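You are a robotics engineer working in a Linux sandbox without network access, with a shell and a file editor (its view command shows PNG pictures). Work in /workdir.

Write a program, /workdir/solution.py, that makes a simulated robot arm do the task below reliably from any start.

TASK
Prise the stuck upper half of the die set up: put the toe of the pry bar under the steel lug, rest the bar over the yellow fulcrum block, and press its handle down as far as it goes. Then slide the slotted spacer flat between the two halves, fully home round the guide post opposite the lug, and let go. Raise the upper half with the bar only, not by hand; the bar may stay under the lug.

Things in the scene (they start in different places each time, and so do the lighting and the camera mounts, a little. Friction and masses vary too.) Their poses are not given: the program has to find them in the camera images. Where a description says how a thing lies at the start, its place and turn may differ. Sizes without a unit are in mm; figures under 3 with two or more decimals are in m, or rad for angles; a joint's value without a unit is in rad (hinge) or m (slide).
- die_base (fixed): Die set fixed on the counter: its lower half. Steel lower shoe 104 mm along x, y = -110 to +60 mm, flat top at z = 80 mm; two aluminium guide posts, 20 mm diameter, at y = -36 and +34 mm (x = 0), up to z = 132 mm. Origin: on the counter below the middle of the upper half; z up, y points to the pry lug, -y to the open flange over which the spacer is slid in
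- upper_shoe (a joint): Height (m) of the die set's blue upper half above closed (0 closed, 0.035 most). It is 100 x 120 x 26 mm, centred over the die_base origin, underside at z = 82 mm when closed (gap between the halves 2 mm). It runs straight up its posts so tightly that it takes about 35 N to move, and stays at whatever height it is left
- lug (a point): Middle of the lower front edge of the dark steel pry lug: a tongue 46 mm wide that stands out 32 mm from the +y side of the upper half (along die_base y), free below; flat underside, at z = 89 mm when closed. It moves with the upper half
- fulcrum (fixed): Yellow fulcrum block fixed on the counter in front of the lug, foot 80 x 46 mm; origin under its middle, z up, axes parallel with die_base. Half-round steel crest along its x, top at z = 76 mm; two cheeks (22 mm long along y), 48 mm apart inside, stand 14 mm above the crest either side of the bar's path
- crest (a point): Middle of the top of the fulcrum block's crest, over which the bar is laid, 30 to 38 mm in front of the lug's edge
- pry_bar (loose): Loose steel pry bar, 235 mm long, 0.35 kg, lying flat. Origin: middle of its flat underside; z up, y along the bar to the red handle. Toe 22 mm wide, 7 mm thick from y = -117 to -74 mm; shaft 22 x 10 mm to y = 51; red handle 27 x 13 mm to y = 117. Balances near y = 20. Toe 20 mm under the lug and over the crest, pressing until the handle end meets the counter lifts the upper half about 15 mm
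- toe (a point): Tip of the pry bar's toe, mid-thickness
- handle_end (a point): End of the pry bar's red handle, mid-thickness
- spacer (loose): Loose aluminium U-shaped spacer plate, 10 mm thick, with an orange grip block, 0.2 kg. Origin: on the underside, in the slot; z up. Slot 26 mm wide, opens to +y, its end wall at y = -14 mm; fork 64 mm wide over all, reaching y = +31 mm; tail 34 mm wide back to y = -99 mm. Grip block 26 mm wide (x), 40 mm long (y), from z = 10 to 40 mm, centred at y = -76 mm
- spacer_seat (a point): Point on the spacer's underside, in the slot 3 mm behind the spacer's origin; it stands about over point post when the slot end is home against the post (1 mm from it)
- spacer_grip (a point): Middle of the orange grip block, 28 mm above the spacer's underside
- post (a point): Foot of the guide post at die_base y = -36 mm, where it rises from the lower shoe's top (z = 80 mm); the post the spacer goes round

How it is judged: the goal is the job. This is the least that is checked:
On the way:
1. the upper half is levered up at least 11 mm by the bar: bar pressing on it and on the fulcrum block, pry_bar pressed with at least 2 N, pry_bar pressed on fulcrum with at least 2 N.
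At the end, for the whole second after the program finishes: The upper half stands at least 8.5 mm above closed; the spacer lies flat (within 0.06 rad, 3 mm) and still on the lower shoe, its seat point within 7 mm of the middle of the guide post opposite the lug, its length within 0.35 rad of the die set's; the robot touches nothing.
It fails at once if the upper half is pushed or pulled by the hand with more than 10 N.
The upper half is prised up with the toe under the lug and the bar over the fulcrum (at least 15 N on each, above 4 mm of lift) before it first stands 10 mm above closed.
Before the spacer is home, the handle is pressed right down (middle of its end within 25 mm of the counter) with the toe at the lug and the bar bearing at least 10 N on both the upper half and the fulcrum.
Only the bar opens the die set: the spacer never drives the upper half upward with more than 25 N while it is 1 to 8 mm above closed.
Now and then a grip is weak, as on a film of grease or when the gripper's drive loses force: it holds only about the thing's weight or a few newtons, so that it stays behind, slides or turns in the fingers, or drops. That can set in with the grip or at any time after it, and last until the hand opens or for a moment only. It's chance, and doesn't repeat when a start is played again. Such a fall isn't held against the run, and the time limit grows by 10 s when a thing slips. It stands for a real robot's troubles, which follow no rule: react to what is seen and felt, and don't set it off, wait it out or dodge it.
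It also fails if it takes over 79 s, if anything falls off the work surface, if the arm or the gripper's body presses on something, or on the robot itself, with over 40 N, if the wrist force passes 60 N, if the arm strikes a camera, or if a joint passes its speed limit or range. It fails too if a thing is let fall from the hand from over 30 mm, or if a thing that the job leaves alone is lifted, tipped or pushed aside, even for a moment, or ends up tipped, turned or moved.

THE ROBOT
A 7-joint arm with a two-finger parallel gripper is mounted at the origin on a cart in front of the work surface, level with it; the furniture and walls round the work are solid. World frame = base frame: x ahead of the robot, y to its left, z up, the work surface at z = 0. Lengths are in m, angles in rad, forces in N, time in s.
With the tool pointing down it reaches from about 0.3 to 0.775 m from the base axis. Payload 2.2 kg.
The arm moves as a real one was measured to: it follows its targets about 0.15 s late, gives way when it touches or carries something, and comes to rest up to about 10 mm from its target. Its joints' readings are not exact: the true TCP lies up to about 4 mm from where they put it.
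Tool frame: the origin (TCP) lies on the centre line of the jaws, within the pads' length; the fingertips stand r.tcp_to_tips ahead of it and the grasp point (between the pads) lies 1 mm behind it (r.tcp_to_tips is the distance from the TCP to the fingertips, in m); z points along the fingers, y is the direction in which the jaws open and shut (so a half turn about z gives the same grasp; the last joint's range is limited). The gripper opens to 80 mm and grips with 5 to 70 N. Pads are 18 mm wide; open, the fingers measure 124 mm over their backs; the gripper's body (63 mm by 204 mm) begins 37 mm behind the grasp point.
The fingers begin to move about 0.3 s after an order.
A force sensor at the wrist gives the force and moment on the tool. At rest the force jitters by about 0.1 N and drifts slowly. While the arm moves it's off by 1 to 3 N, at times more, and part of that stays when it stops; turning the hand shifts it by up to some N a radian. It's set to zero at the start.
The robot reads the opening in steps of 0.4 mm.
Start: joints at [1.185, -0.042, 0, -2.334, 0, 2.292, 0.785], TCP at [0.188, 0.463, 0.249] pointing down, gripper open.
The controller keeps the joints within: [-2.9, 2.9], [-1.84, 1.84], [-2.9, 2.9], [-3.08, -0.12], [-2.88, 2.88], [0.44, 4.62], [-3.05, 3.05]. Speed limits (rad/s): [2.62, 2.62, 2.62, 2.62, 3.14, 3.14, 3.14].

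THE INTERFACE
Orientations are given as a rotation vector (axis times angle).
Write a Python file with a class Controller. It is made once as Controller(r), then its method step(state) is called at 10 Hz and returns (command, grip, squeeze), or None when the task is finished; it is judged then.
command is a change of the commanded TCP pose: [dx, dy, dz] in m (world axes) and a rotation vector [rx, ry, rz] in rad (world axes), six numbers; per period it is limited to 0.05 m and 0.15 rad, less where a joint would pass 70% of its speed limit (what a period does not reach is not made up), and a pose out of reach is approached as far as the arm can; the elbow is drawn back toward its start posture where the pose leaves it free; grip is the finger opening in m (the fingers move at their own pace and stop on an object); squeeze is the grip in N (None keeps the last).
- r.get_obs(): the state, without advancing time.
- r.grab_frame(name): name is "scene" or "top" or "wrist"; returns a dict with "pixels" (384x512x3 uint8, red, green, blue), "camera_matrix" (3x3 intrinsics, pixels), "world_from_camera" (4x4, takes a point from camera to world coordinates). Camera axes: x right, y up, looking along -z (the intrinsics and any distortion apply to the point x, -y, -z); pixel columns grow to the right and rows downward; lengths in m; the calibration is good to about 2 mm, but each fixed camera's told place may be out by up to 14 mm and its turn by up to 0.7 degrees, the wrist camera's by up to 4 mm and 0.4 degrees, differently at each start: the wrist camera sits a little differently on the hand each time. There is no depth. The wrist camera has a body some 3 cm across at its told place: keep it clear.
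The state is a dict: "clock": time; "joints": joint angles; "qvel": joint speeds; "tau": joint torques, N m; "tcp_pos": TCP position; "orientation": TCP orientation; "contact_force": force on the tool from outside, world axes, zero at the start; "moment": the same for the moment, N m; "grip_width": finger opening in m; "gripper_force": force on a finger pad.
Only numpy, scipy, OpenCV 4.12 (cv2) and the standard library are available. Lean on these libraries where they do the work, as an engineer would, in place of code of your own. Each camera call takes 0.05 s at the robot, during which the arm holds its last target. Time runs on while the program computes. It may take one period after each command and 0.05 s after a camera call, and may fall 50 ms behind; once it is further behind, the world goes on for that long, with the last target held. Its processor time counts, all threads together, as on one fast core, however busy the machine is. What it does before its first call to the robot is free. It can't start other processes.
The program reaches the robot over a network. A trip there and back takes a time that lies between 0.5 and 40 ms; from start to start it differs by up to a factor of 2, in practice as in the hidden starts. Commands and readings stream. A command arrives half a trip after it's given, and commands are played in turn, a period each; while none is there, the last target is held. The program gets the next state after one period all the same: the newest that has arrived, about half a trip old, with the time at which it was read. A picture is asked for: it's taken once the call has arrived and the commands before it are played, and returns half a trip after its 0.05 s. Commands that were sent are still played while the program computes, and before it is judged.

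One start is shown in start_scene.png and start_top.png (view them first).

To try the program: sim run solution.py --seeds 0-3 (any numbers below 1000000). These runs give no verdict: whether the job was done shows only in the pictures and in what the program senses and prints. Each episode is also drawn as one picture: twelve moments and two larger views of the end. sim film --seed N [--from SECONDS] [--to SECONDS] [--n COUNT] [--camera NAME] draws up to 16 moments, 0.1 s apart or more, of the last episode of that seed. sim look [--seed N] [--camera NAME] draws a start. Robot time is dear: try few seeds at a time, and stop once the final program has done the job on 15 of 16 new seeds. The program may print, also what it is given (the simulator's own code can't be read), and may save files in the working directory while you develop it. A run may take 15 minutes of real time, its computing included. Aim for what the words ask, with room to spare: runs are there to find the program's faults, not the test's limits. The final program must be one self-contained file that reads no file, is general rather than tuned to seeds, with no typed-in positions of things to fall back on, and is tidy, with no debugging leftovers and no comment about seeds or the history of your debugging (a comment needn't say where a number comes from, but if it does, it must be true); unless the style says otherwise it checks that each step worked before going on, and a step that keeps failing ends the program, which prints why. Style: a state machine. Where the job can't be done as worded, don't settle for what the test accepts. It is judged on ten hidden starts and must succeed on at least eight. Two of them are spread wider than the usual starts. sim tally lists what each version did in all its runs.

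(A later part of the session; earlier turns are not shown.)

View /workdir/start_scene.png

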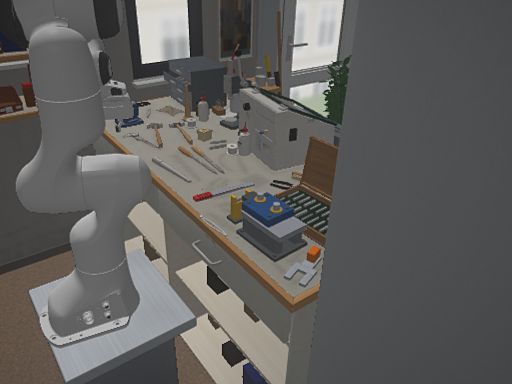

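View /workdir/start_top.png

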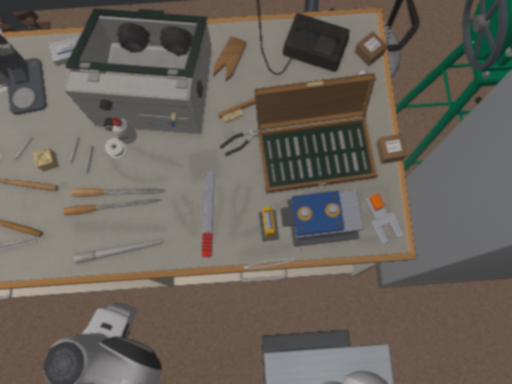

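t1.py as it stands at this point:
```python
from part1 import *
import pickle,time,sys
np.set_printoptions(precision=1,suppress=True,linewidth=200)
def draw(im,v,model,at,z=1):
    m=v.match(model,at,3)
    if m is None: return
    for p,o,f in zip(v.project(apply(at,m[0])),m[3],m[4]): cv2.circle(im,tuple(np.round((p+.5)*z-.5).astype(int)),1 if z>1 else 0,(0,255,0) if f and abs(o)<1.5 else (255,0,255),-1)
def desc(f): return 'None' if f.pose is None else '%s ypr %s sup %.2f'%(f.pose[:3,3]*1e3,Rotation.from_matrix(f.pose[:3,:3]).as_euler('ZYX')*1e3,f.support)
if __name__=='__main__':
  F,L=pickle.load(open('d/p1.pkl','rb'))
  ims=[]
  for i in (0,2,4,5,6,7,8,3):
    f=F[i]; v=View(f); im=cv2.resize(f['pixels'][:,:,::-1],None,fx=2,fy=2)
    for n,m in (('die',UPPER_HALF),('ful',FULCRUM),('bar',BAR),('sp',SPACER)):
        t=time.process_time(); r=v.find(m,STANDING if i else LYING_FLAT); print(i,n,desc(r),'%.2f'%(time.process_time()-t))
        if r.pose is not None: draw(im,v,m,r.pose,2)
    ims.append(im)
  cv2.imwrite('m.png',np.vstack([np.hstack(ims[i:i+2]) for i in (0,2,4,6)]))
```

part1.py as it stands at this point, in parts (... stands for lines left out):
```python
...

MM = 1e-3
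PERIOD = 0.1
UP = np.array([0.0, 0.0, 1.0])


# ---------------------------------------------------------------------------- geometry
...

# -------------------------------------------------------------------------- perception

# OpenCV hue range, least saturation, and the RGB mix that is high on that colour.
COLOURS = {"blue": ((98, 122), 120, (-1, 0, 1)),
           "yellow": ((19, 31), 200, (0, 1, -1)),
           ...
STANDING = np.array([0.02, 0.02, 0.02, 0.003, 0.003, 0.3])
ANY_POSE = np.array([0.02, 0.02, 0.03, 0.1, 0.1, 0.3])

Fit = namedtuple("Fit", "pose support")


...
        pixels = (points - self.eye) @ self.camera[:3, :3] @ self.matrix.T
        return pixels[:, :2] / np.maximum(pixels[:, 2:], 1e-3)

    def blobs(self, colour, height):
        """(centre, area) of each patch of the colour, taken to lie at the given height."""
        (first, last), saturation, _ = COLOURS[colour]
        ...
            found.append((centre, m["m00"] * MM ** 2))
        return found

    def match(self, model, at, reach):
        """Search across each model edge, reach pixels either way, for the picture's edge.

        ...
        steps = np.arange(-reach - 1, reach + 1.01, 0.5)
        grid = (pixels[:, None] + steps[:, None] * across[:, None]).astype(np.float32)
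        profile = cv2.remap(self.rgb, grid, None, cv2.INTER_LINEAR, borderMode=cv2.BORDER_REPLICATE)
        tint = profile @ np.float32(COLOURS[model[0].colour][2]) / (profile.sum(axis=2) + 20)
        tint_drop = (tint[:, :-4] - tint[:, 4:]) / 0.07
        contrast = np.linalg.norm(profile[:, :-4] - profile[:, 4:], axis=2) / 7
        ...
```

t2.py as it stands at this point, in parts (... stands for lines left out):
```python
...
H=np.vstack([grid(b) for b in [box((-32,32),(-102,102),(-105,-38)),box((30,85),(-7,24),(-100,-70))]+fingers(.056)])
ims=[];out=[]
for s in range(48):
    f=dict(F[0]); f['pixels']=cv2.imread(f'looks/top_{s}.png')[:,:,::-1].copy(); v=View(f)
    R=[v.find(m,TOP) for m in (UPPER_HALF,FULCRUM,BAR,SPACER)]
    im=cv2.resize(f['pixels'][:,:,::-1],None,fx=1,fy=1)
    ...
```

```bash
cd /workdir; python3 - <<'E'
s=open('part1.py').read()
a=s.index('# OpenCV hue range'); b=s.index('Fit = namedtuple')
s=s[:a]+'''# OpenCV hue range, and the RGB mix that is high on that colour.
COLOURS = {"blue": ((98, 122), (-1, 0, 1)),
           "yellow": ((19, 31), (0, 1, -1)),
           "red": ((-8, 6), (1, -1, 0)),
           "orange": ((8, 18), (1, 0, -1))}
SATURATIONS = (215, 190, 165, 140, 110)

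# How far a fit may stray from its guess: x, y, z and turns about x, y, z of the part.
ON_COUNTER = np.array([0.02, 0.02, 0.0005, 0.001, 0.001, 0.3])
SAME_TILT = np.array([0.02, 0.02, 0.02, 0.0005, 0.0005, 0.3])
SIDEWAYS = np.array([0.01, 0.01, 0.0002, 0.0005, 0.0005, 0.001])
ANY_POSE = np.array([0.02, 0.02, 0.03, 0.1, 0.1, 0.3])
GOOD_SUPPORT = 0.55

'''+s[b:]
s=s.replace("COLOURS[model[0].colour][2]","COLOURS[model[0].colour][1]")
a=s.index('    def blobs('); b=s.index('    def match(')
s=s[:a]+'''    def patches(self, key, height):
        """(centre, direction) of the patches that could be the box key at this height."""
        first, last = COLOURS[key.colour][0]
        hued = ((self.hsv[..., 0].astype(int) - first) % 180 <= last - first) & (self.hsv[..., 2] > 40)
        expected = np.sort((key.hi - key.lo)[:2])
        to_ray = self.camera[:3, :3] @ inv(self.matrix)
        found = []
        for saturation in SATURATIONS:
            mask = (hued & (self.hsv[..., 1] >= saturation)).astype(np.uint8)
            mask = cv2.morphologyEx(mask, cv2.MORPH_CLOSE, np.ones((7, 7), np.uint8))
            for contour in cv2.findContours(mask, cv2.RETR_EXTERNAL, cv2.CHAIN_APPROX_SIMPLE)[0]:
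                if cv2.contourArea(contour) < 30:
                    continue
                rays = np.c_[contour[:, 0], np.ones(len(contour))] @ to_ray.T
                flat = self.eye + rays * ((height - self.eye[2]) / rays[:, 2:])
                middle, sides, angle = cv2.minAreaRect((flat[:, :2] / MM).astype(np.float32))
                centre = np.r_[np.array(middle) * MM, height]
                ratio = np.sort(sides) * MM / expected
                if (ratio.min() > 0.6 and ratio.max() < 1.9 and np.hypot(*centre[:2]) < REACH
                        and all(np.linalg.norm(centre - c) > 6 * MM for c, _ in found)):
                    found.append((centre, np.radians(angle) + (sides[1] > sides[0]) * np.pi / 2))
        return found

'''+s[b:]
a=s.index('    def find(')
s=s[:a]+'''    def find(self, model, freedom, stances=(np.eye(4),), turns=2):
        """Find a part by its coloured box, trying each stance at several yaws."""
        key = model[0]
        guesses = []
        for stance in stances:
            anchor = apply(stance, (key.lo + key.hi) / 2)
            for centre, direction in self.patches(key, anchor[2]):
                guesses += [pose(centre, direction - np.pi / 2 + 2 * np.pi * k / turns)
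                            @ shift(*-anchor) @ stance for k in range(turns)]
        if not guesses:
            return Fit(None, 0.0)
        pixels = self.matrix[0, 0] / self.eye[2] * 4 * MM
        guesses.sort(key=lambda g: -self.support(model, g, max(2.0, pixels)))
        reaches = [max(3, round(k * pixels)) for k in (2, 1.2, 0.7, 0.4)]
        return max((self.fit(model, g, freedom, reaches) for g in guesses[:4]), key=lambda f: f.support)

    def tint_at(self, colour, points):
        """How strongly the picture shows the colour at these points, on average."""
        grid = self.project(points)[None].astype(np.float32)
        rgb = cv2.remap(self.rgb, grid, None, cv2.INTER_LINEAR)[0]
        return np.mean(rgb @ COLOURS[colour][1] / (rgb.sum(axis=1) + 20))
'''
s=s.replace("UP = np.array([0.0, 0.0, 1.0])\n","REACH = 0.775\nUP = np.array([0.0, 0.0, 1.0])\n")
open('part1.py','w').write(s)
E
cat > part2.py <<'E'


# ------------------------------------------------------------------------------ motion

class Setback(Exception):
    """A step did not work; the job goes on from the named state."""

    def __init__(self, reason, resume=None):
        super().__init__(reason)
        self.resume = resume


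def coordinates(tool, near_yaw):
    """x, y, z, yaw and two tilts of a tool pose, with the yaw nearest to near_yaw."""
    yaw, about_y, about_x = Rotation.from_matrix((tool @ POINT_DOWN)[:3, :3]).as_euler("ZYX")
    return np.r_[tool[:3, 3], near_yaw + wrap(yaw - near_yaw), about_y, about_x]


def tool_pose(coords):
    return pose(coords[:3], *coords[3:]) @ POINT_DOWN


def reachable(tool):
    """Coordinates of a tool pose, with the yaw that the last joint can turn to."""
    centre = np.arctan2(tool[1, 3], tool[0, 3]) + np.pi / 4
    coords = coordinates(tool, centre)
    coords[3] = np.clip(coords[3], centre - 2.98, centre + 2.98)
    return coords


class Arm:
    """Makes the TCP follow a reference.  A slow integral trim removes the arm's rest error."""

    TRIM_LIMIT = np.array([0.015, 0.015, 0.015, 0.05, 0.05, 0.05])
    STEP_LIMIT = np.array([0.028, 0.028, 0.028, 0.14, 0.035, 0.035])

    def __init__(self, robot):
        self.robot = robot
        self.state = robot.get_obs()
        self.reference = reachable(self.tool)
        self.sent = self.reference.copy()
        self.history = deque([self.reference.copy()] * 3, maxlen=3)
        self.trim = np.zeros(6)
        self.trimmed = np.ones(6)
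        self.opening, self.squeeze = 0.08, 20.0
        self.held_width = None
        self.camera_mount = inv(self.tool) @ robot.grab_frame("wrist")["world_from_camera"]

    @property
    def tool(self):
        return rigid(self.state["tcp_pos"], self.state["orientation"])

    @property
    def actual(self):
        return coordinates(self.tool, self.reference[3])

    @property
    def force(self):
        return np.array(self.state["contact_force"])

    @property
    def width(self):
        return self.state["grip_width"]

    def command(self):
        """This period's command, grip and squeeze."""
        pace = np.abs(self.history[-1] - self.history[0])
        if pace[:3].max() < 0.014 and pace[3:].max() < 0.06:
            error = 0.8 * self.history[0] + 0.2 * self.history[1] - self.actual
            self.trim = np.clip(self.trim + 0.3 * self.trimmed * error, -self.TRIM_LIMIT, self.TRIM_LIMIT)
        self.history.append(self.reference.copy())
        change = self.reference + self.trim - self.sent
        change /= max(1.0, np.linalg.norm(change[:3]) / 0.045, np.linalg.norm(change[3:]) / 0.148)
        turn = tool_pose(self.sent + change)[:3, :3] @ tool_pose(self.sent)[:3, :3].T
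        self.sent = self.sent + change
        return np.r_[change[:3], Rotation.from_matrix(turn).as_rotvec()], self.opening, self.squeeze

    def stop(self):
        """Take the present pose as the reference, which lets go of any contact force."""
        self.reference = self.actual
        self.history.extend([self.reference.copy()] * 3)

    def path(self, goal, speed):
        """References for a straight move with gentle start and stop."""
        start = self.reference.copy()
        change = goal - start
        periods = max(np.linalg.norm(change[:3]) / (speed * PERIOD), *np.abs(change) / self.STEP_LIMIT)
        ramp = np.hanning(7 if speed > 0.1 else 4)[1:-1]
        progress = np.cumsum(np.convolve(np.ones(max(1, int(np.ceil(periods)))), ramp))
        return start + np.outer(progress / progress[-1], change)

    def feel(self, tool, speed, limit):
        """Move to a tool pose.  Stops and returns True if the force changes by limit."""
        zero = self.force
        for self.reference in self.path(reachable(tool), speed):
            yield
            if np.linalg.norm(self.force - zero) > limit:
                self.stop()
                return True
        return False

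    def move(self, tool, speed=0.3):
        """Move to a tool pose through free space."""
        if (yield from self.feel(tool, speed, 18.0)):
            raise Setback("ran into something")

    def rise_to(self, height, speed=0.2):
        if self.reference[2] < height:
            yield from self.move(shift(z=height - self.reference[2]) @ tool_pose(self.reference), speed)

    def settle(self, tolerance=np.inf, periods=8):
        """Wait until the arm is nearly still and within tolerance of its reference."""
        for _ in range(periods):
            before = self.actual
            yield
            levers = np.array([1, 1, 1, 0.12, 0.12, 0.12])
            if (np.abs((self.actual - before) * levers).max() < 0.8 * MM
                    and np.abs((self.actual - self.reference) * levers).max() < tolerance):
                return

    def set_fingers(self, opening, squeeze=None):
        """Order an opening and wait until the fingers have stopped."""
        self.held_width = None
        self.opening, self.squeeze = opening, squeeze or self.squeeze
        for period in range(20):
            before = self.width
            yield
            if period >= 5 and abs(self.width - before) < 0.5 * MM:
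                return

    def look(self, blockers=()):
        """A wrist picture, and the tool pose at which it was taken."""
        frame = self.robot.grab_frame("wrist")
        tool = frame["world_from_camera"] @ inv(self.camera_mount)
        return View(frame, [(tool, fingers(self.width)), *blockers]), tool


# --------------------------------------------------------------------- grasps and lever

def fill(boxes, spacing=8 * MM):
    """Points throughout the boxes."""
    grids = [np.meshgrid(*[np.linspace(lo, hi, int((hi - lo) / spacing) + 2) for lo, hi in zip(b.lo, b.hi)])
             for b in boxes]
    return np.vstack([np.stack(grid, axis=-1).reshape(-1, 3) for grid in grids])


# Gripper body, camera, wrist and half-open fingers, in the tool frame.
HAND = np.vstack([fill([box((-32, 32), (-102, 102), (-105, -38)),
                        box((30, 85), (-8, 25), (-100, -70))] + fingers(0.05)),
                  fill([box((-45, 45), (-45, 45), (-220, -105))], 0.03)])
BAR_POINTS = fill(BAR, 0.012)


def grasp(y, z, yaw, lean):
    """Tool pose in a part's frame: camera side towards yaw, leaning back from that side."""
    return pose((0, y, z), yaw, about_y=-lean) @ POINT_DOWN


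def overhead(point, yaw):
    return pose(point, yaw) @ POINT_DOWN


BAR_BALANCE, BAR_HALF = 0.020, 0.117
CREST_TOP, CREST_RADIUS = 0.076, 0.007
LUG_EDGE, LUG_UNDERSIDE = 0.092, 0.089
TOE_THICKNESS, HANDLE_THICKNESS = 0.007, 0.013
TOE_DEPTH = 0.023
PRESS_POINT = 0.085
LEAST_LIFT = 0.0115
FLANGE_TOP = 0.080
POST = np.array([0.0, -0.036, FLANGE_TOP])
SEAT = np.array([0.0, -0.003, 0.0])
SPACER_GRIP = np.array([0.0, -0.076, 0.028])
SPACER_HOME = shift(0, -0.032, FLANGE_TOP + 1.5 * MM)
SPACER_CLEAR = shift(0, -0.108, FLANGE_TOP + 0.014)


def bar_on_crest(overhang, angle):
    """Bar pose in the fulcrum's frame, rolled handle-down by angle from level.

    overhang is the length of bar beyond the crest when level.
    """
    return (pose((0, 0, CREST_TOP - CREST_RADIUS), about_x=-angle)
            @ shift(0, BAR_HALF - overhang - CREST_RADIUS * angle, CREST_RADIUS))


# The ways a loose part comes to rest: on the counter, or on the fulcrum or the flange.
BAR_STANCES = (np.eye(4), bar_on_crest(0.057, 0.11), bar_on_crest(0.045, 0.4))
SPACER_STANCES = (np.eye(4), shift(z=FLANGE_TOP))


class Part:
    """What is known about a loose part."""

    def __init__(self, name, model, stances, turns):
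        self.name, self.model, self.stances, self.turns = name, model, stances, turns
        self.pose = None        # where it was last seen or left
        self.grasp = None       # the planned tool pose in its frame
        self.in_hand = None     # its pose in the tool frame
        self.first_look = None  # (free fit, true pose) in the tool frame when just gripped
        self.free_spot = None   # the tool pose that took it from the counter


# ----------------------------------------------------------------------- state machine

class Controller:
    MAX_TRIES = 4

    def __init__(self, robot):
        self.robot = robot
        self.arm = Arm(robot)
        self.park = self.arm.tool
        self.bar = Part("bar", BAR, BAR_STANCES, turns=2)
        self.spacer = Part("spacer", SPACER, SPACER_STANCES, turns=24)
        self.part = self.bar
        self.die = self.fulcrum = None
        self.die_seen_from = {}
        self.lift = 0.0
        self.failures = Counter()
        self.enter("survey")

    def enter(self, name):
        self.state_name = name
        self.action = getattr(self, name)()

    def step(self, state):
        self.arm.state = state
        while True:
            try:
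                if self.arm.held_width and self.arm.width < self.arm.held_width - 6 * MM:
                    self.arm.held_width = None
                    raise Setback(f"the {self.part.name} slipped out of the fingers", "let_go")
                next(self.action)
                return self.arm.command()
            except StopIteration as finished:
                if finished.value is None:
                    print("Done: the die set is open and the spacer is home.")
                    return None
                self.enter(finished.value)
            except Setback as setback:
                self.failures[self.state_name] += 1
                print(f"{state['clock']:.1f} s, {self.state_name}: {setback}")
                if self.failures[self.state_name] >= self.MAX_TRIES:
                    print(f"Giving up: {self.state_name} failed {self.MAX_TRIES} times.")
                    return None
                self.arm.trimmed[:] = 1
                self.arm.stop()
                self.enter(setback.resume or ("put_back" if self.arm.held_width else "let_go"))

    # ---- shared steps

    def fixtures(self):
        """The die set and the fulcrum, as (pose, boxes) pairs."""
        return [(self.die, LOWER_HALF), (self.die @ shift(z=self.lift), UPPER_HALF), (self.fulcrum, FULCRUM)]

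    def clearance(self, where, points=HAND):
        return min(distance_to(boxes, apply(inv(at) @ where, points)).min() for at, boxes in self.fixtures())

    def in_die(self, where, point):
        return apply(inv(self.die) @ where, point)

    def view_from(self, point, yaw, blockers=()):
        """Take a wrist picture with the TCP at point, staying high on the way."""
        yield from self.arm.rise_to(min(point[2], 0.16))
        yield from self.arm.move(overhead(point, yaw))
        yield from self.arm.settle()
        return self.arm.look(blockers)[0]

    def see_upper_half(self, view, guess):
        fit = view.fit(UPPER_HALF, guess, SAME_TILT)
        if fit.support < 0.8:
            fit = view.find(UPPER_HALF, SAME_TILT)
        if fit.support < GOOD_SUPPORT:
            raise Setback("cannot make out the upper half", self.state_name)
        return fit.pose if fit.pose[:3, 1] @ guess[:3, 1] > 0 else fit.pose @ pose(yaw=np.pi)

    def see(self, part, view, guess=None):
        """Pose of a loose part in a wrist picture, or None."""
        fit = Fit(None, 0.0) if guess is None else view.fit(part.model, guess, ANY_POSE)
        if fit.support < 0.75:
            fit = max(fit, view.find(part.model, ANY_POSE, part.stances, part.turns), key=lambda f: f.support)
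        if fit.support < GOOD_SUPPORT:
            return None
        if tilt_of(fit.pose) < 0.07:
            level = view.fit(part.model, pose(fit.pose[:3, 3], yaw_of(fit.pose)), SAME_TILT, (5, 3))
            if level.support > fit.support - 0.1:
                return level.pose
        return fit.pose

    def locate(self, part, point, yaw):
        """Find the part from close above point, else from higher, else with the top camera."""
        for extra in (0.0, 0.13):
            view = yield from self.view_from(point + extra * UP, yaw, self.fixtures())
            found = self.see(part, view, part.pose)
            if found is not None:
                part.pose = found
                return
        yield from self.arm.move(self.park)
        yield from self.arm.settle()
        fit = View(self.robot.grab_frame("top")).find(part.model, ON_COUNTER, turns=part.turns)
        if fit.pose is not None:
            part.pose = fit.pose
        raise Setback(f"the {part.name} is not where it was expected", self.state_name)

    def close_on(self, part, width):
        """Grip the part and measure how it sits in the hand."""
        arm = self.arm
        yield from arm.set_fingers(0.0, 65.0)
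        if abs(arm.width - width) > 4 * MM:
            raise Setback(f"the fingers closed to {arm.width / MM:.0f} mm on the {part.name}", "let_go")
        arm.held_width = arm.width
        view, tool = arm.look(self.fixtures())
        part.in_hand = inv(part.grasp)
        guess = tool @ part.in_hand
        guess[:3, :3] = pose(yaw=wrap(yaw_of(guess) - yaw_of(part.pose)))[:3, :3] @ part.pose[:3, :3]
        fit = view.fit(part.model, guess, SAME_TILT, (24, 14, 8, 4, 3))
        if fit.support < 0.4:
            raise Setback(f"the {part.name} does not sit in the hand as planned", "let_go")
        part.in_hand = inv(tool) @ fit.pose
        part.first_look = inv(tool) @ view.fit(part.model, fit.pose, ANY_POSE, (8, 4, 3)).pose, part.in_hand
        if self.in_die(part.pose, (0, 0, 0))[2] < 0.01:
            part.free_spot = tool

    def check_hold(self, part):
        """Measure how the part has moved in the hand since it was gripped."""
        view, tool = self.arm.look(self.fixtures())
        first_fit, first_pose = part.first_look
        fit = view.fit(part.model, tool @ first_fit, ANY_POSE, (8, 4, 3))
        moved = inv(tool) @ fit.pose @ inv(first_fit)
        turned = Rotation.from_matrix(moved[:3, :3]).magnitude()
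        if fit.support < 0.4 or turned > 0.07 or np.linalg.norm(moved[:3, 3]) > 4 * MM:
            raise Setback(f"the {part.name} has slipped in the hand", "put_back")
        part.in_hand = moved @ first_pose

    def holding(self, part, where):
        """The tool pose that puts the held part there."""
        return where @ inv(part.in_hand)

    # ---- finding the work

    def survey(self):
        """Place everything roughly with the top camera."""
        yield
        view = View(self.robot.grab_frame("top"))
        found = {"die set": view.find(UPPER_HALF, ON_COUNTER), "bar": view.find(BAR, ON_COUNTER),
                 "spacer": view.find(SPACER, ON_COUNTER, turns=self.spacer.turns)}
        for name, fit in found.items():
            if fit.pose is None:
                raise Setback(f"the top camera does not show the {name}", "survey")
        die, self.bar.pose, self.spacer.pose = (fit.pose for fit in found.values())
        crest = shift(y=LUG_EDGE + 0.034)
        around = apply(crest, fill([box((-40, 40), (-18, 18), (76, 76))], 3 * MM))
        self.die = max(die, die @ pose(yaw=np.pi), key=lambda d: view.tint_at("yellow", apply(d, around)))
        self.fulcrum = self.die @ crest
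        return "measure_die"

    def measure_die(self):
        """Measure the die set and the fulcrum with the hand turned as it will work."""
        view = yield from self.view_from(apply(self.die, (-0.008, 0.07, 0.25)), yaw_of(self.die) + np.pi / 2)
        die = self.see_upper_half(view, self.die)
        view.blockers.append((die, UPPER_HALF))
        fit = view.fit(FULCRUM, die @ inv(self.die) @ self.fulcrum, SIDEWAYS)
        if fit.support < GOOD_SUPPORT:
            raise Setback("cannot make out the fulcrum", "measure_die")
        top_camera_error = shift(*(die[:3, 3] - self.die[:3, 3]))
        for part in (self.bar, self.spacer):
            part.pose = top_camera_error @ part.pose
        self.die, self.fulcrum = die, fit.pose
        self.die_seen_from["along"] = die
        return "find_bar"

    # ---- the bar

    def find_bar(self):
        bar = self.bar
        point = apply(bar.pose, (0, 0.04, 0))
        point[2] += 0.185
        yield from self.locate(bar, point, yaw_of(bar.pose) + np.pi / 2)
        if self.bar_is_seated():
            return "press"
        bar.grasp = self.balanced_grasp(bar.pose)
        return "shift_bar" if bar.grasp is None else "grip_bar"

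    def balanced_grasp(self, where):
        """A grasp near the bar's balance point with room for the hand, or None."""
        for offset, lean in ((0, 0), (-0.015, 0), (0.015, 0), (-0.015, 0.2), (0.015, -0.15)):
            option = grasp(BAR_BALANCE + offset, self.robot.tcp_to_tips, np.pi / 2, lean)
            if self.clearance(where @ option) > 0.012:
                return option
        return None

    def reach_for_bar(self):
        """Lower the half-open fingers round the bar until their tips are at its underside."""
        arm = self.arm
        target = self.bar.pose @ self.bar.grasp
        arm.opening = 0.052
        yield from arm.move(shift(z=max(0.11 - target[2, 3], 0.04)) @ target)
        yield from arm.move(shift(z=0.014) @ target, 0.2)
        yield from arm.settle(2 * MM, 5)
        on_counter = self.in_die(target, (0, 0, 0))[2] < 0.025
        if (yield from arm.feel(shift(z=-0.012 if on_counter else -0.002) @ target, 0.025, 5.0)):
            if arm.reference[2] > target[2, 3] + 9 * MM:
                raise Setback("the fingers landed on something", "let_go")
            arm.reference[2] += 1.5 * MM

    def shift_bar(self):
        """Slide the bar away from the fulcrum, which leaves no room at its balance point."""
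        arm, bar = self.arm, self.bar
        options = [(y, lean) for y in (-0.085, -0.06, -0.03, 0.07, 0.085, 0.103) for lean in (-0.35, 0, 0.35)]
        grasps = {(y, lean): grasp(y, self.robot.tcp_to_tips, np.pi / 2, lean) for y, lean in options}
        y, lean = max(options, key=lambda o: min(self.clearance(bar.pose @ grasps[o]), 0.02)
                      - 0.03 * abs(o[0] - BAR_BALANCE) - 0.008 * abs(o[1]))
        bar.grasp = grasps[y, lean]
        balanced = grasp(BAR_BALANCE, self.robot.tcp_to_tips, np.pi / 2, 0)
        for distance in np.arange(0.02, 0.13, 0.01):
            away = shift(*self.die[:3, 1] * distance)
            if self.clearance(away @ bar.pose @ balanced) > 0.018:
                break
        yield from self.reach_for_bar()
        yield from arm.set_fingers(0.0, 65.0)
        yield from arm.move(shift(z=1.5 * MM) @ away @ tool_pose(arm.reference), 0.1)
        yield from arm.set_fingers(0.052)
        bar.pose = away @ bar.pose
        self.failures["shift_bar"] += 1
        if self.failures["shift_bar"] >= self.MAX_TRIES:
            raise Setback("the bar will not come clear of the fulcrum")
        return "find_bar"

    def grip_bar(self):
        yield from self.reach_for_bar()
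        yield from self.close_on(self.bar, 0.022)
        return "carry_bar"

    def overhang(self, toe_y):
        """Length of level bar beyond the crest when its toe is at toe_y in the die's frame."""
        return self.in_die(self.fulcrum, (0, 0, 0))[1] - toe_y

    def carry_bar(self):
        """Lift the bar and bring it in line above the fulcrum."""
        arm, bar = self.arm, self.bar
        toe = self.in_die(bar.pose, (0, -BAR_HALF, 0))
        if toe[2] > 0.05 and toe[1] < LUG_EDGE + 0.01:
            out = self.die[:3, 1] * (LUG_EDGE + 0.01 - toe[1])
            yield from arm.move(shift(*out) @ tool_pose(arm.reference), 0.06)
        for height in (0.105, 0.15):
            goal = self.holding(bar, self.fulcrum @ shift(0, BAR_HALF + 0.005, height))
            start = np.r_[arm.reference[:2], goal[2, 3], arm.reference[3:]]
            way = np.linspace(start, reachable(goal), 30)
            if min(self.clearance(tool_pose(c) @ bar.in_hand, BAR_POINTS) for c in way) > 0.012:
                break
        yield from arm.rise_to(goal[2, 3])
        self.check_hold(bar)
        bar.pose = self.fulcrum @ shift(0, BAR_HALF, 0)
        yield from arm.move(goal, 0.2)
        yield from arm.settle()
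        self.check_hold(bar)
        return "seat_bar"

    def seat_bar(self):
        """Slide the toe, dipped, under the lug; tip it up against the lug and let go."""
        arm, bar = self.arm, self.bar
        outside, inside = self.overhang(LUG_EDGE + 0.01), self.overhang(LUG_EDGE - TOE_DEPTH)
        resting = (LUG_UNDERSIDE + self.lift - CREST_TOP - TOE_THICKNESS) / inside

        def tool_for(overhang, angle, gap):
            return self.holding(bar, self.fulcrum @ shift(z=gap) @ bar_on_crest(overhang, angle))

        yield from arm.move(tool_for(outside, -0.1, 4 * MM), 0.08)
        yield from arm.settle(1.5 * MM, 6)
        if (yield from arm.feel(tool_for(inside, -0.1, 2 * MM), 0.04, 9.0)):
            yield from arm.move(tool_for(outside - 0.01, 0, 0.03), 0.08)
            raise Setback("the toe met something on its way under the lug", "put_back")
        yield from arm.feel(tool_for(inside, resting, 0), 0.05, 7.0)
        yield from arm.settle(1.5 * MM, 4)
        bar.pose = arm.tool @ bar.in_hand
        yield from arm.set_fingers(0.06)
        return "check_seat"

    def bar_is_seated(self):
        """Whether the bar lies over the crest, in line, with its toe well under the lug."""
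        toe = self.in_die(self.bar.pose, (0, -BAR_HALF, 0))
        end = self.in_die(self.bar.pose, (0, BAR_HALF, 0))
        reach = np.linalg.norm(toe[1:] - self.in_die(self.fulcrum, (0, 0, CREST_TOP))[1:])
        return (abs(toe[0]) < 0.011 and abs(end[0]) < 0.035 and toe[2] > 0.07 and end[2] > 0.02
                and toe[1] < LUG_EDGE and reach > self.overhang(LUG_EDGE - 0.018))

    def check_seat(self):
        """See that the bar has stayed where it was laid."""
        arm, bar = self.arm, self.bar
        yield from arm.rise_to(arm.reference[2] + 0.02)
        yield from arm.move(overhead(apply(bar.pose, (0, 0.065, 0)) + 0.075 * UP, yaw_of(bar.pose) + np.pi / 2))
        yield from arm.settle()
        found = self.see(bar, arm.look(self.fixtures())[0], bar.pose)
        if found is not None:
            bar.pose = found
        if found is None or not self.bar_is_seated():
            raise Setback("the bar is not lying with its toe under the lug", "find_bar")
        return "press"

    def press(self):
        """Push the handle down with the closed fingertips until it meets the counter."""
        arm, bar = self.arm, self.bar
        local = inv(self.fulcrum) @ bar.pose
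        toe = apply(local, (0, -BAR_HALF, 0))
        angle = np.arcsin(-local[2, 1])
        overhang = np.hypot(toe[1], toe[2] - CREST_TOP) - CREST_RADIUS * angle
        lane = self.fulcrum @ pose((apply(local, (0, overhang - BAR_HALF, 0))[0], 0, 0), yaw_of(local))
        bottom = np.arcsin(CREST_TOP / (2 * BAR_HALF - overhang - CREST_RADIUS * 0.4))

        # The hand leans so that the fingertips' edge nearest the fulcrum does the pushing.
        hand = overhead((0, 0, 0), yaw_of(lane) + np.pi / 2) @ pose(about_y=-0.1)
        edge = apply(hand, (-0.009, 0, self.robot.tcp_to_tips))
        arc = np.array([apply(lane @ bar_on_crest(overhang, a), (0, PRESS_POINT, HANDLE_THICKNESS)) - edge
                        for a in np.linspace(bottom, min(angle, bottom - 0.05), 20)])

        arm.opening, arm.squeeze = 0.0, 40.0
        yield from arm.move(shift(*arc[-1] + 0.03 * UP) @ hand, 0.15)
        while arm.width > 3 * MM and (yield from arm.settle(0, 1)) is None and arm.state["gripper_force"] < 5:
            pass
        yield from arm.move(shift(*arc[-1] + 0.008 * UP) @ hand, 0.1)
        yield from arm.settle(2 * MM, 4)
        zero, loads = arm.force[2], []
        arm.trimmed[2] = 0
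        while True:
            height, load = arm.actual[2] - arc[0, 2], arm.force[2] - zero
            if load > 30 or height < -0.012 or arm.reference[2] < arc[0, 2] - 0.06:
                break
            if 0.012 < height < 0.025:
                loads.append(load)
            ahead = arm.actual[2] - 4 * MM
            arm.reference[:2] = [np.interp(ahead, arc[:, 2], arc[:, k]) for k in (0, 1)]
            arm.reference[2] -= (0.03 if height > 0.008 and load < 24 else 0.018) * PERIOD
            yield
        yield from arm.settle(periods=2)
        height = arm.actual[2] - arc[0, 2]
        arm.reference[2] += 0.01
        yield
        arm.stop()
        arm.trimmed[2] = 1
        bar.pose = lane @ bar_on_crest(overhang, bottom)
        if height > 0.008:
            raise Setback(f"the handle stopped {height / MM:.0f} mm short of the counter", "let_go")
        if loads and np.median(loads) < 3:
            raise Setback("the handle went down without load", "let_go")
        return "check_lift"

    def check_lift(self):
        """Measure how far the upper half has risen, with the hand turned across the die."""
        self.arm.opening = 0.08
        view = yield from self.view_from(apply(self.die, (0, -0.008, 0.215)), yaw_of(self.die))
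        upper = self.see_upper_half(view, self.die @ shift(z=0.016))
        self.lift = max(0.0, upper[2, 3] - self.die[2, 3])
        self.die_seen_from["across"] = shift(z=-self.lift) @ upper
        if self.lift < LEAST_LIFT:
            raise Setback(f"the upper half rose only {self.lift / MM:.1f} mm", "find_bar")
        self.part = self.spacer
        return "find_spacer"

    # ---- the spacer

    def find_spacer(self):
        spacer = self.spacer
        side, spacer.grasp = self.spacer_grasp()
        tool = spacer.pose @ spacer.grasp
        point = apply(spacer.pose, (0, -0.05, 0)) + 0.03 * unit(tool[:3, 0] * (1, 1, 0))
        point[2] = max(point[2] + 0.12, 0.165)
        yield from self.locate(spacer, point, yaw_of(tool))
        if self.seat_error() < 4 * MM:
            return "check_spacer"
        side, spacer.grasp = self.spacer_grasp()
        if abs(wrap(yaw_of(spacer.pose @ spacer.grasp) - yaw_of(tool))) > 0.5 and not self.failures["second look"]:
            self.failures["second look"] += 1
            return "find_spacer"
        self.die = self.die_seen_from[side]
        return "grip_spacer"

    def spacer_grasp(self):
        """The grasp of the grip block that suits the room both here and at the post.

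        Beyond the spacer nothing is known to be free, so the hand is kept near the die set.
        """
        def merit(option):
            _, yaw, y, lean = option
            tool = grasp(y, SPACER_GRIP[2], yaw, lean)
            room = min(self.clearance(self.spacer.pose @ tool), self.clearance(self.die @ SPACER_HOME @ tool) + 0.008)
            outreach = -self.in_die(self.spacer.pose @ tool, HAND)[:, 1].min()
            return min(room, 0.018) - 0.1 * outreach - 0.015 * abs(lean) - 0.1 * abs(y - SPACER_GRIP[1])

        leans = (0, 0.2, -0.2, 0.35, -0.35)
        options = [("along", np.pi / 2, SPACER_GRIP[1] + dy, lean) for dy in (0, -0.008, 0.008) for lean in leans]
        options += [("across", 0.0, SPACER_GRIP[1], lean) for lean in leans]
        side, yaw, y, lean = max(options, key=merit)
        return side, grasp(y, SPACER_GRIP[2], yaw, lean)

    def block_width(self):
        """The size of the grip block between the jaws."""
        block = SPACER[0]
        return np.abs(self.spacer.grasp[:3, 1]) @ (block.hi - block.lo)

    def grip_spacer(self):
        arm, spacer = self.arm, self.spacer
        target = spacer.pose @ spacer.grasp
        arm.opening = self.block_width() + (0.024 if self.in_die(target, (0, 0, 0))[2] < 0.06 else 0.014)
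        yield from arm.move(shift(z=max(0.13 - target[2, 3], 0.045)) @ target)
        yield from arm.move(shift(z=0.028) @ target, 0.15)
        yield from arm.settle(1.5 * MM, 5)
        if (yield from arm.feel(target, 0.05, 7.0)):
            raise Setback("the hand met something on its way down to the spacer", "let_go")
        yield from arm.settle(1.5 * MM, 3)
        yield from self.close_on(spacer, self.block_width())
        return "carry_spacer"

    def carry_spacer(self):
        """Lift the spacer just above the flange and turn its slot to the post."""
        arm, spacer = self.arm, self.spacer
        goal = self.holding(spacer, self.die @ SPACER_CLEAR)
        origin = self.in_die(spacer.pose, (0, 0, 0))
        if origin[2] > 0.06 and origin[1] > SPACER_CLEAR[1, 3]:
            out = self.die[:3, 1] * (SPACER_CLEAR[1, 3] - origin[1])
            yield from arm.move(shift(*out + MM * UP) @ tool_pose(arm.reference), 0.06)
        yield from arm.rise_to(goal[2, 3], 0.15)
        self.check_hold(spacer)
        spacer.pose = self.die @ SPACER_CLEAR
        yield from arm.move(goal, 0.15)
        yield from arm.settle()
        self.check_hold(spacer)
        return "slide_spacer"

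    def slide_spacer(self):
        """Slide the spacer in just above the flange, yielding sideways, until it is home."""
        arm, spacer = self.arm, self.spacer
        start = self.die @ shift(0, -0.1, SPACER_HOME[2, 3])
        yield from arm.move(self.holding(spacer, start), 0.06)
        yield from arm.settle(MM, 6)
        axes, zero = self.die[:3, :3], arm.force
        for _ in range(70):
            spacer.pose = arm.tool @ spacer.in_hand
            to_go = SPACER_HOME[1, 3] - self.in_die(spacer.pose, (0, 0, 0))[1]
            push = (arm.force - zero) @ axes
            if push[1] < (-6 if to_go < 6 * MM else -14) or to_go < -7 * MM:
                break
            step = 0.15 * MM * (push - np.clip(push, -3, 3))
            step[1] = (0.035 if to_go > 0.012 and push[1] > -5 else 0.012) * PERIOD
            arm.reference[:3] += axes @ step
            yield
        arm.stop()
        if to_go > 6 * MM:
            yield from arm.move(self.holding(spacer, self.die @ shift(0, -0.108, SPACER_HOME[2, 3])), 0.06)
            raise Setback(f"the spacer stuck {to_go / MM:.0f} mm short of home", "carry_spacer")
        arm.reference[2] -= MM
        yield from arm.set_fingers(self.block_width() + 0.012)
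        return "check_spacer"

    def seat_error(self):
        """Distance of the spacer's seat from the post; infinite unless it lies flat and in line."""
        local = inv(self.die) @ self.spacer.pose
        error = apply(local, SEAT) - POST
        if abs(error[2]) > 6 * MM or tilt_of(local) > 0.08 or abs(yaw_of(local)) > 0.2:
            return np.inf
        return np.hypot(*error[:2])

    def check_spacer(self):
        """Stand clear and see that the spacer is home."""
        arm, spacer = self.arm, self.spacer
        yield from arm.rise_to(0.165, 0.12)
        arm.opening = 0.08
        view = yield from self.view_from(apply(self.die, (0, -0.085, 0.21)), arm.reference[3], self.fixtures())
        found = self.see(spacer, view, spacer.pose)
        if found is not None:
            spacer.pose = found
        if found is None or self.seat_error() > 4.5 * MM:
            raise Setback("the spacer is not home", "find_spacer")
        return None

    # ---- recovery

    def put_back(self):
        """Set a badly held part down where it came from, to take it afresh."""
        arm, part = self.arm, self.part
        spot = part.free_spot
        part.pose = spot @ part.in_hand
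        yield from arm.move(shift(z=max(arm.reference[2] - spot[2, 3], 0)) @ spot, 0.15)
        arm.squeeze = 15.0
        yield from arm.feel(spot, 0.07, 12.0)
        return "let_go"

    def let_go(self):
        """Open the hand, rise, and look for the part in hand again."""
        arm = self.arm
        if self.part.in_hand is not None and arm.width < 3 * MM and self.state_name != "press":
            self.part.in_hand = None
        yield from arm.set_fingers(max(0.052, arm.width))
        yield from arm.rise_to(0.17)
        arm.opening = 0.08
        return f"find_{self.part.name}"
E
cat > devtail.py <<'E'

# ======== dev logging
import pickle as _pk, os as _os, time as _tm
np.set_printoptions(precision=1,suppress=True,linewidth=200)
_LOG={'fits':[],'steps':[],'frames':[]}
_vi=View.__init__
def _vinit(s,frame,blockers=()):
    _vi(s,frame,blockers); s.idx=len(_LOG['frames']); _LOG['frames'].append(dict(frame,state=_C.state_name,clock=_C.arm.state['clock'],blockers=[(p,[tuple(b) for b in bs]) for p,bs in blockers]))
View.__init__=_vinit
_vf=View.fit
def _vfit(s,model,guess,freedom,reaches=(12,7,4,3)):
    f=_vf(s,model,guess,freedom,reaches); _LOG['fits'].append((s.idx,model[0].colour,guess,f.pose,f.support)); return f
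View.fit=_vfit
def _d(T): return '%s %s'%(T[:3,3]*1e3,Rotation.from_matrix(T[:3,:3]).as_euler('ZYX')*1e3)
_Base=Controller
class Controller(_Base):
    def __init__(s,r):
        global _C; _C=s; s.trace=[]; super().__init__(r)
    def enter(s,n):
        p=getattr(s,'state_name',''); x=''
        try:
            if p=='measure_die': x='die '+_d(s.die)+' ful %s'%(s.in_die(s.fulcrum,(0,0,0))*1e3)
            if p in('find_bar','check_seat'): x='toe %s end %s'%(s.in_die(s.bar.pose,(0,-.117,0))*1e3,s.in_die(s.bar.pose,(0,.117,0))*1e3)
            if p in('grip_bar','carry_bar','grip_spacer','carry_spacer'): x='plan->seen '+_d(s.part.grasp@s.part.in_hand)+' w %.1f'%(s.arm.width*1e3)
            if p=='check_lift': x='lift %.1f across-along %s'%(s.lift*1e3,_d(inv(s.die)@s.die_seen_from['across']))
            if p in('find_spacer','slide_spacer'): x='sp '+_d(inv(s.die)@s.spacer.pose)+' grasp '+_d(s.spacer.grasp@POINT_DOWN)+' clr %.0f'%(1e3*s.clearance(s.spacer.pose@s.spacer.grasp))
        except Exception as e: x=repr(e)
        if p: print('%.1f %s %s'%(s.arm.state['clock'],p,x))
        super().enter(n)
    def step(s,st):
        try: out=super().step(st)
        except Exception:
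            import traceback; print(traceback.format_exc()); out=None
        _LOG['steps'].append((s.state_name,st,s.arm.reference.copy(),s.arm.trim.copy(),s.arm.actual))
        if out is None or len(_LOG['steps'])%100==0:
            if out is None and s.spacer.pose is not None and s.die is not None: print('%.1f END seat %.1f'%(st['clock'],s.seat_error()*1e3),_d(inv(s.die)@s.spacer.pose))
            if not hasattr(s,'fn'): s.fn='/workdir/d/r%d.pkl'%(int(_tm.time()*10)%1000000); print(s.fn)
            _pk.dump(_LOG,open(s.fn,'wb'))
        return out
E
cat > show.py <<'E'
import sys,pickle
from solution import *
np.set_printoptions(precision=1,suppress=True,linewidth=200)
M={'blue':UPPER_HALF,'yellow':FULCRUM,'red':BAR,'orange':SPACER}
L=pickle.load(open(sys.argv[1],'rb'))
if len(sys.argv)>2 and not sys.argv[2][0].isdigit():
    for n,st,ref,trim,act in L['steps']:
        if n in sys.argv[2:]: print('%.2f %-12s'%(st['clock'],n),act[:3]*1e3,'err',(act-ref)*1e3,'trim',trim[:3]*1e3,'F',st['contact_force'],'M',st['moment']*100,'w %.1f g %.0f'%(st['grip_width']*1e3,st['gripper_force']))
    sys.exit()
sel=[int(a) for a in sys.argv[2:]] or range(len(L['frames'])); z=2 if len(sel)<=4 else 1
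ims=[]
for i in sel:
    f=L['frames'][i]; v=View(f,[(p,[Box(*b) for b in bs]) for p,bs in f['blockers']]); im=cv2.resize(f['pixels'][:,:,::-1],None,fx=z,fy=z); t='%d %s %.0f'%(i,f['state'],f['clock'])
    for c in M:
        fs=[x for x in L['fits'] if x[0]==i and x[1]==c]
        if not fs: continue
        b=max(fs,key=lambda x:x[4]); t+=' %.2f'%b[4]+('*' if len(fs)>3 else '')
        m=v.match(M[c],b[3],3)
        if m is None: continue
        for p,o,ok in zip(v.project(apply(b[3],m[0])),m[3],m[4]): cv2.circle(im,tuple(np.round((p+.5)*z-.5).astype(int)),z if z>1 else 1,(0,255,0) if ok and abs(o)<1.5 else (255,0,255),-1)
    cv2.putText(im,t,(4,16),0,.55,(255,255,255),2); ims.append(im)
n=2 if z==2 else 4
while len(ims)%n: ims.append(ims[0]*0)
cv2.imwrite('m.png',np.vstack([np.hstack(ims[i:i+n]) for i in range(0,len(ims),n)]))
E
cat part1.py part2.py > solution.py
cat > t3.py <<'E'
from solution import *
import pickle,time
from t1 import draw
F,L=pickle.load(open('d/p1.pkl','rb'))
ims=[]
for s in range(48):
    f=dict(F[0]); f['pixels']=cv2.imread(f'looks/top_{s}.png')[:,:,::-1].copy(); t=time.process_time(); v=View(f)
    R=[v.find(m,ON_COUNTER,turns=k) for m,k in ((UPPER_HALF,2),(BAR,2),(SPACER,24))]
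    im=f['pixels'][:,:,::-1].copy()
    crest = shift(y=LUG_EDGE + 0.034)
    around = apply(crest, fill([box((-40, 40), (-18, 18), (76, 76))], 3 * MM))
    d=R[0].pose
    if np.cos(yaw_of(d))<0: d=d@pose(yaw=np.pi)
    print(s,'%.2f'%(time.process_time()-t),['%.2f'%r.support for r in R],['%.2f'%v.tint_at('yellow',apply(x,around)) for x in (d,d@pose(yaw=np.pi))])
    for r,m in zip(R,(UPPER_HALF,BAR,SPACER)):
        if r.pose is not None: draw(im,v,m,r.pose)
    ims.append(im[125:285,130:450])
cv2.imwrite('m.png',np.vstack([np.hstack(ims[i:i+6]) for i in range(0,48,6)]))
E
python3 t3.py
```

View /workdir/m.png

```text
0 0.33 ['0.80', '0.77', '0.75'] ['0.13', '0.03']
1 0.27 ['0.65', '0.87', '0.77'] ['0.14', '0.04']
2 0.26 ['0.51', '0.80', '0.87'] ['0.10', '0.02']
3 0.25 ['0.65', '0.80', '0.78'] ['0.10', '0.02']
4 0.26 ['0.86', '0.85', '0.80'] ['0.10', '0.00']
5 0.23 ['0.51', '0.83', '0.88'] ['0.10', '-0.01']
6 0.24 ['0.50', '0.88', '0.85'] ['0.07', '0.01']
7 0.23 ['0.68', '0.89', '0.85'] ['0.11', '0.01']
8 0.23 ['0.51', '0.84', '0.87'] ['0.10', '0.02']
9 0.25 ['0.64', '0.82', '0.82'] ['0.10', '0.00']
10 0.24 ['0.57', '0.78', '0.80'] ['0.09', '0.02']
11 0.28 ['0.73', '0.82', '0.79'] ['0.12', '0.02']
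12 0.43 ['0.51', '0.67', '0.57'] ['0.11', '0.02']
13 0.31 ['0.87', '0.77', '0.75'] ['0.08', '0.01']
14 0.28 ['0.97', '0.87', '0.81'] ['0.12', '0.03']
15 0.39 ['0.82', '0.85', '0.80'] ['0.09', '0.00']
16 0.29 ['0.54', '0.77', '0.72'] ['0.12', '0.01']
17 0.26 ['0.90', '0.99', '0.88'] ['0.09', '0.02']
18 0.28 ['0.54', '0.82', '0.70'] ['0.13', '0.04']
19 0.28 ['0.54', '0.82', '0.75'] ['0.09', '0.01']
20 0.49 ['0.55', '0.86', '0.77'] ['0.11', '0.03']
21 0.40 ['0.68', '0.85', '0.68'] ['0.08', '0.01']
22 0.24 ['0.50', '0.84', '0.75'] ['0.07', '-0.00']
23 0.43 ['0.61', '0.85', '0.87'] ['0.13', '0.04']
24 0.26 ['0.70', '0.86', '0.79'] ['0.09', '0.01']
25 0.31 ['0.51', '0.84', '0.78'] ['0.06', '-0.01']
26 0.31 ['0.53', '0.84', '0.79'] ['0.08', '0.01']
27 0.28 ['0.45', '0.80', '0.75'] ['0.10', '0.01']
28 0.26 ['0.79', '0.81', '0.75'] ['0.11', '0.02']
29 0.28 ['0.51', '0.82', '0.47'] ['0.09', '0.02']
30 0.29 ['0.53', '0.76', '0.69'] ['0.09', '0.01']
31 0.40 ['0.53', '0.63', '0.79'] ['0.08', '-0.00']
32 0.31 ['0.56', '0.70', '0.89'] ['0.09', '0.00']
33 0.34 ['0.62', '0.85', '0.88'] ['0.11', '0.02']
34 0.26 ['0.71', '0.85', '0.86'] ['0.08', '-0.00']
35 0.26 ['0.53', '0.86', '0.87'] ['0.07', '0.01']
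36 0.23 ['0.52', '0.81', '0.80'] ['0.07', '0.00']
37 0.36 ['0.55', '0.87', '0.80'] ['0.11', '0.02']
38 0.27 ['0.68', '0.69', '0.82'] ['0.08', '0.01']
39 0.28 ['0.68', '0.82', '0.85'] ['0.10', '0.01']
40 0.41 ['0.84', '0.83', '0.79'] ['0.10', '0.01']
41 0.38 ['0.60', '0.74', '0.80'] ['0.08', '0.03']
42 0.27 ['0.56', '0.87', '0.82'] ['0.09', '0.01']
43 0.23 ['0.51', '0.83', '0.82'] ['0.12', '0.01']
44 0.25 ['0.52', '0.84', '0.79'] ['0.11', '0.01']
45 0.36 ['0.50', '0.83', '0.83'] ['0.12', '0.03']
46 0.30 ['0.71', '0.86', '0.82'] ['0.09', '0.01']
47 0.36 ['0.39', '0.85', '0.88'] ['0.05', '0.04']
```

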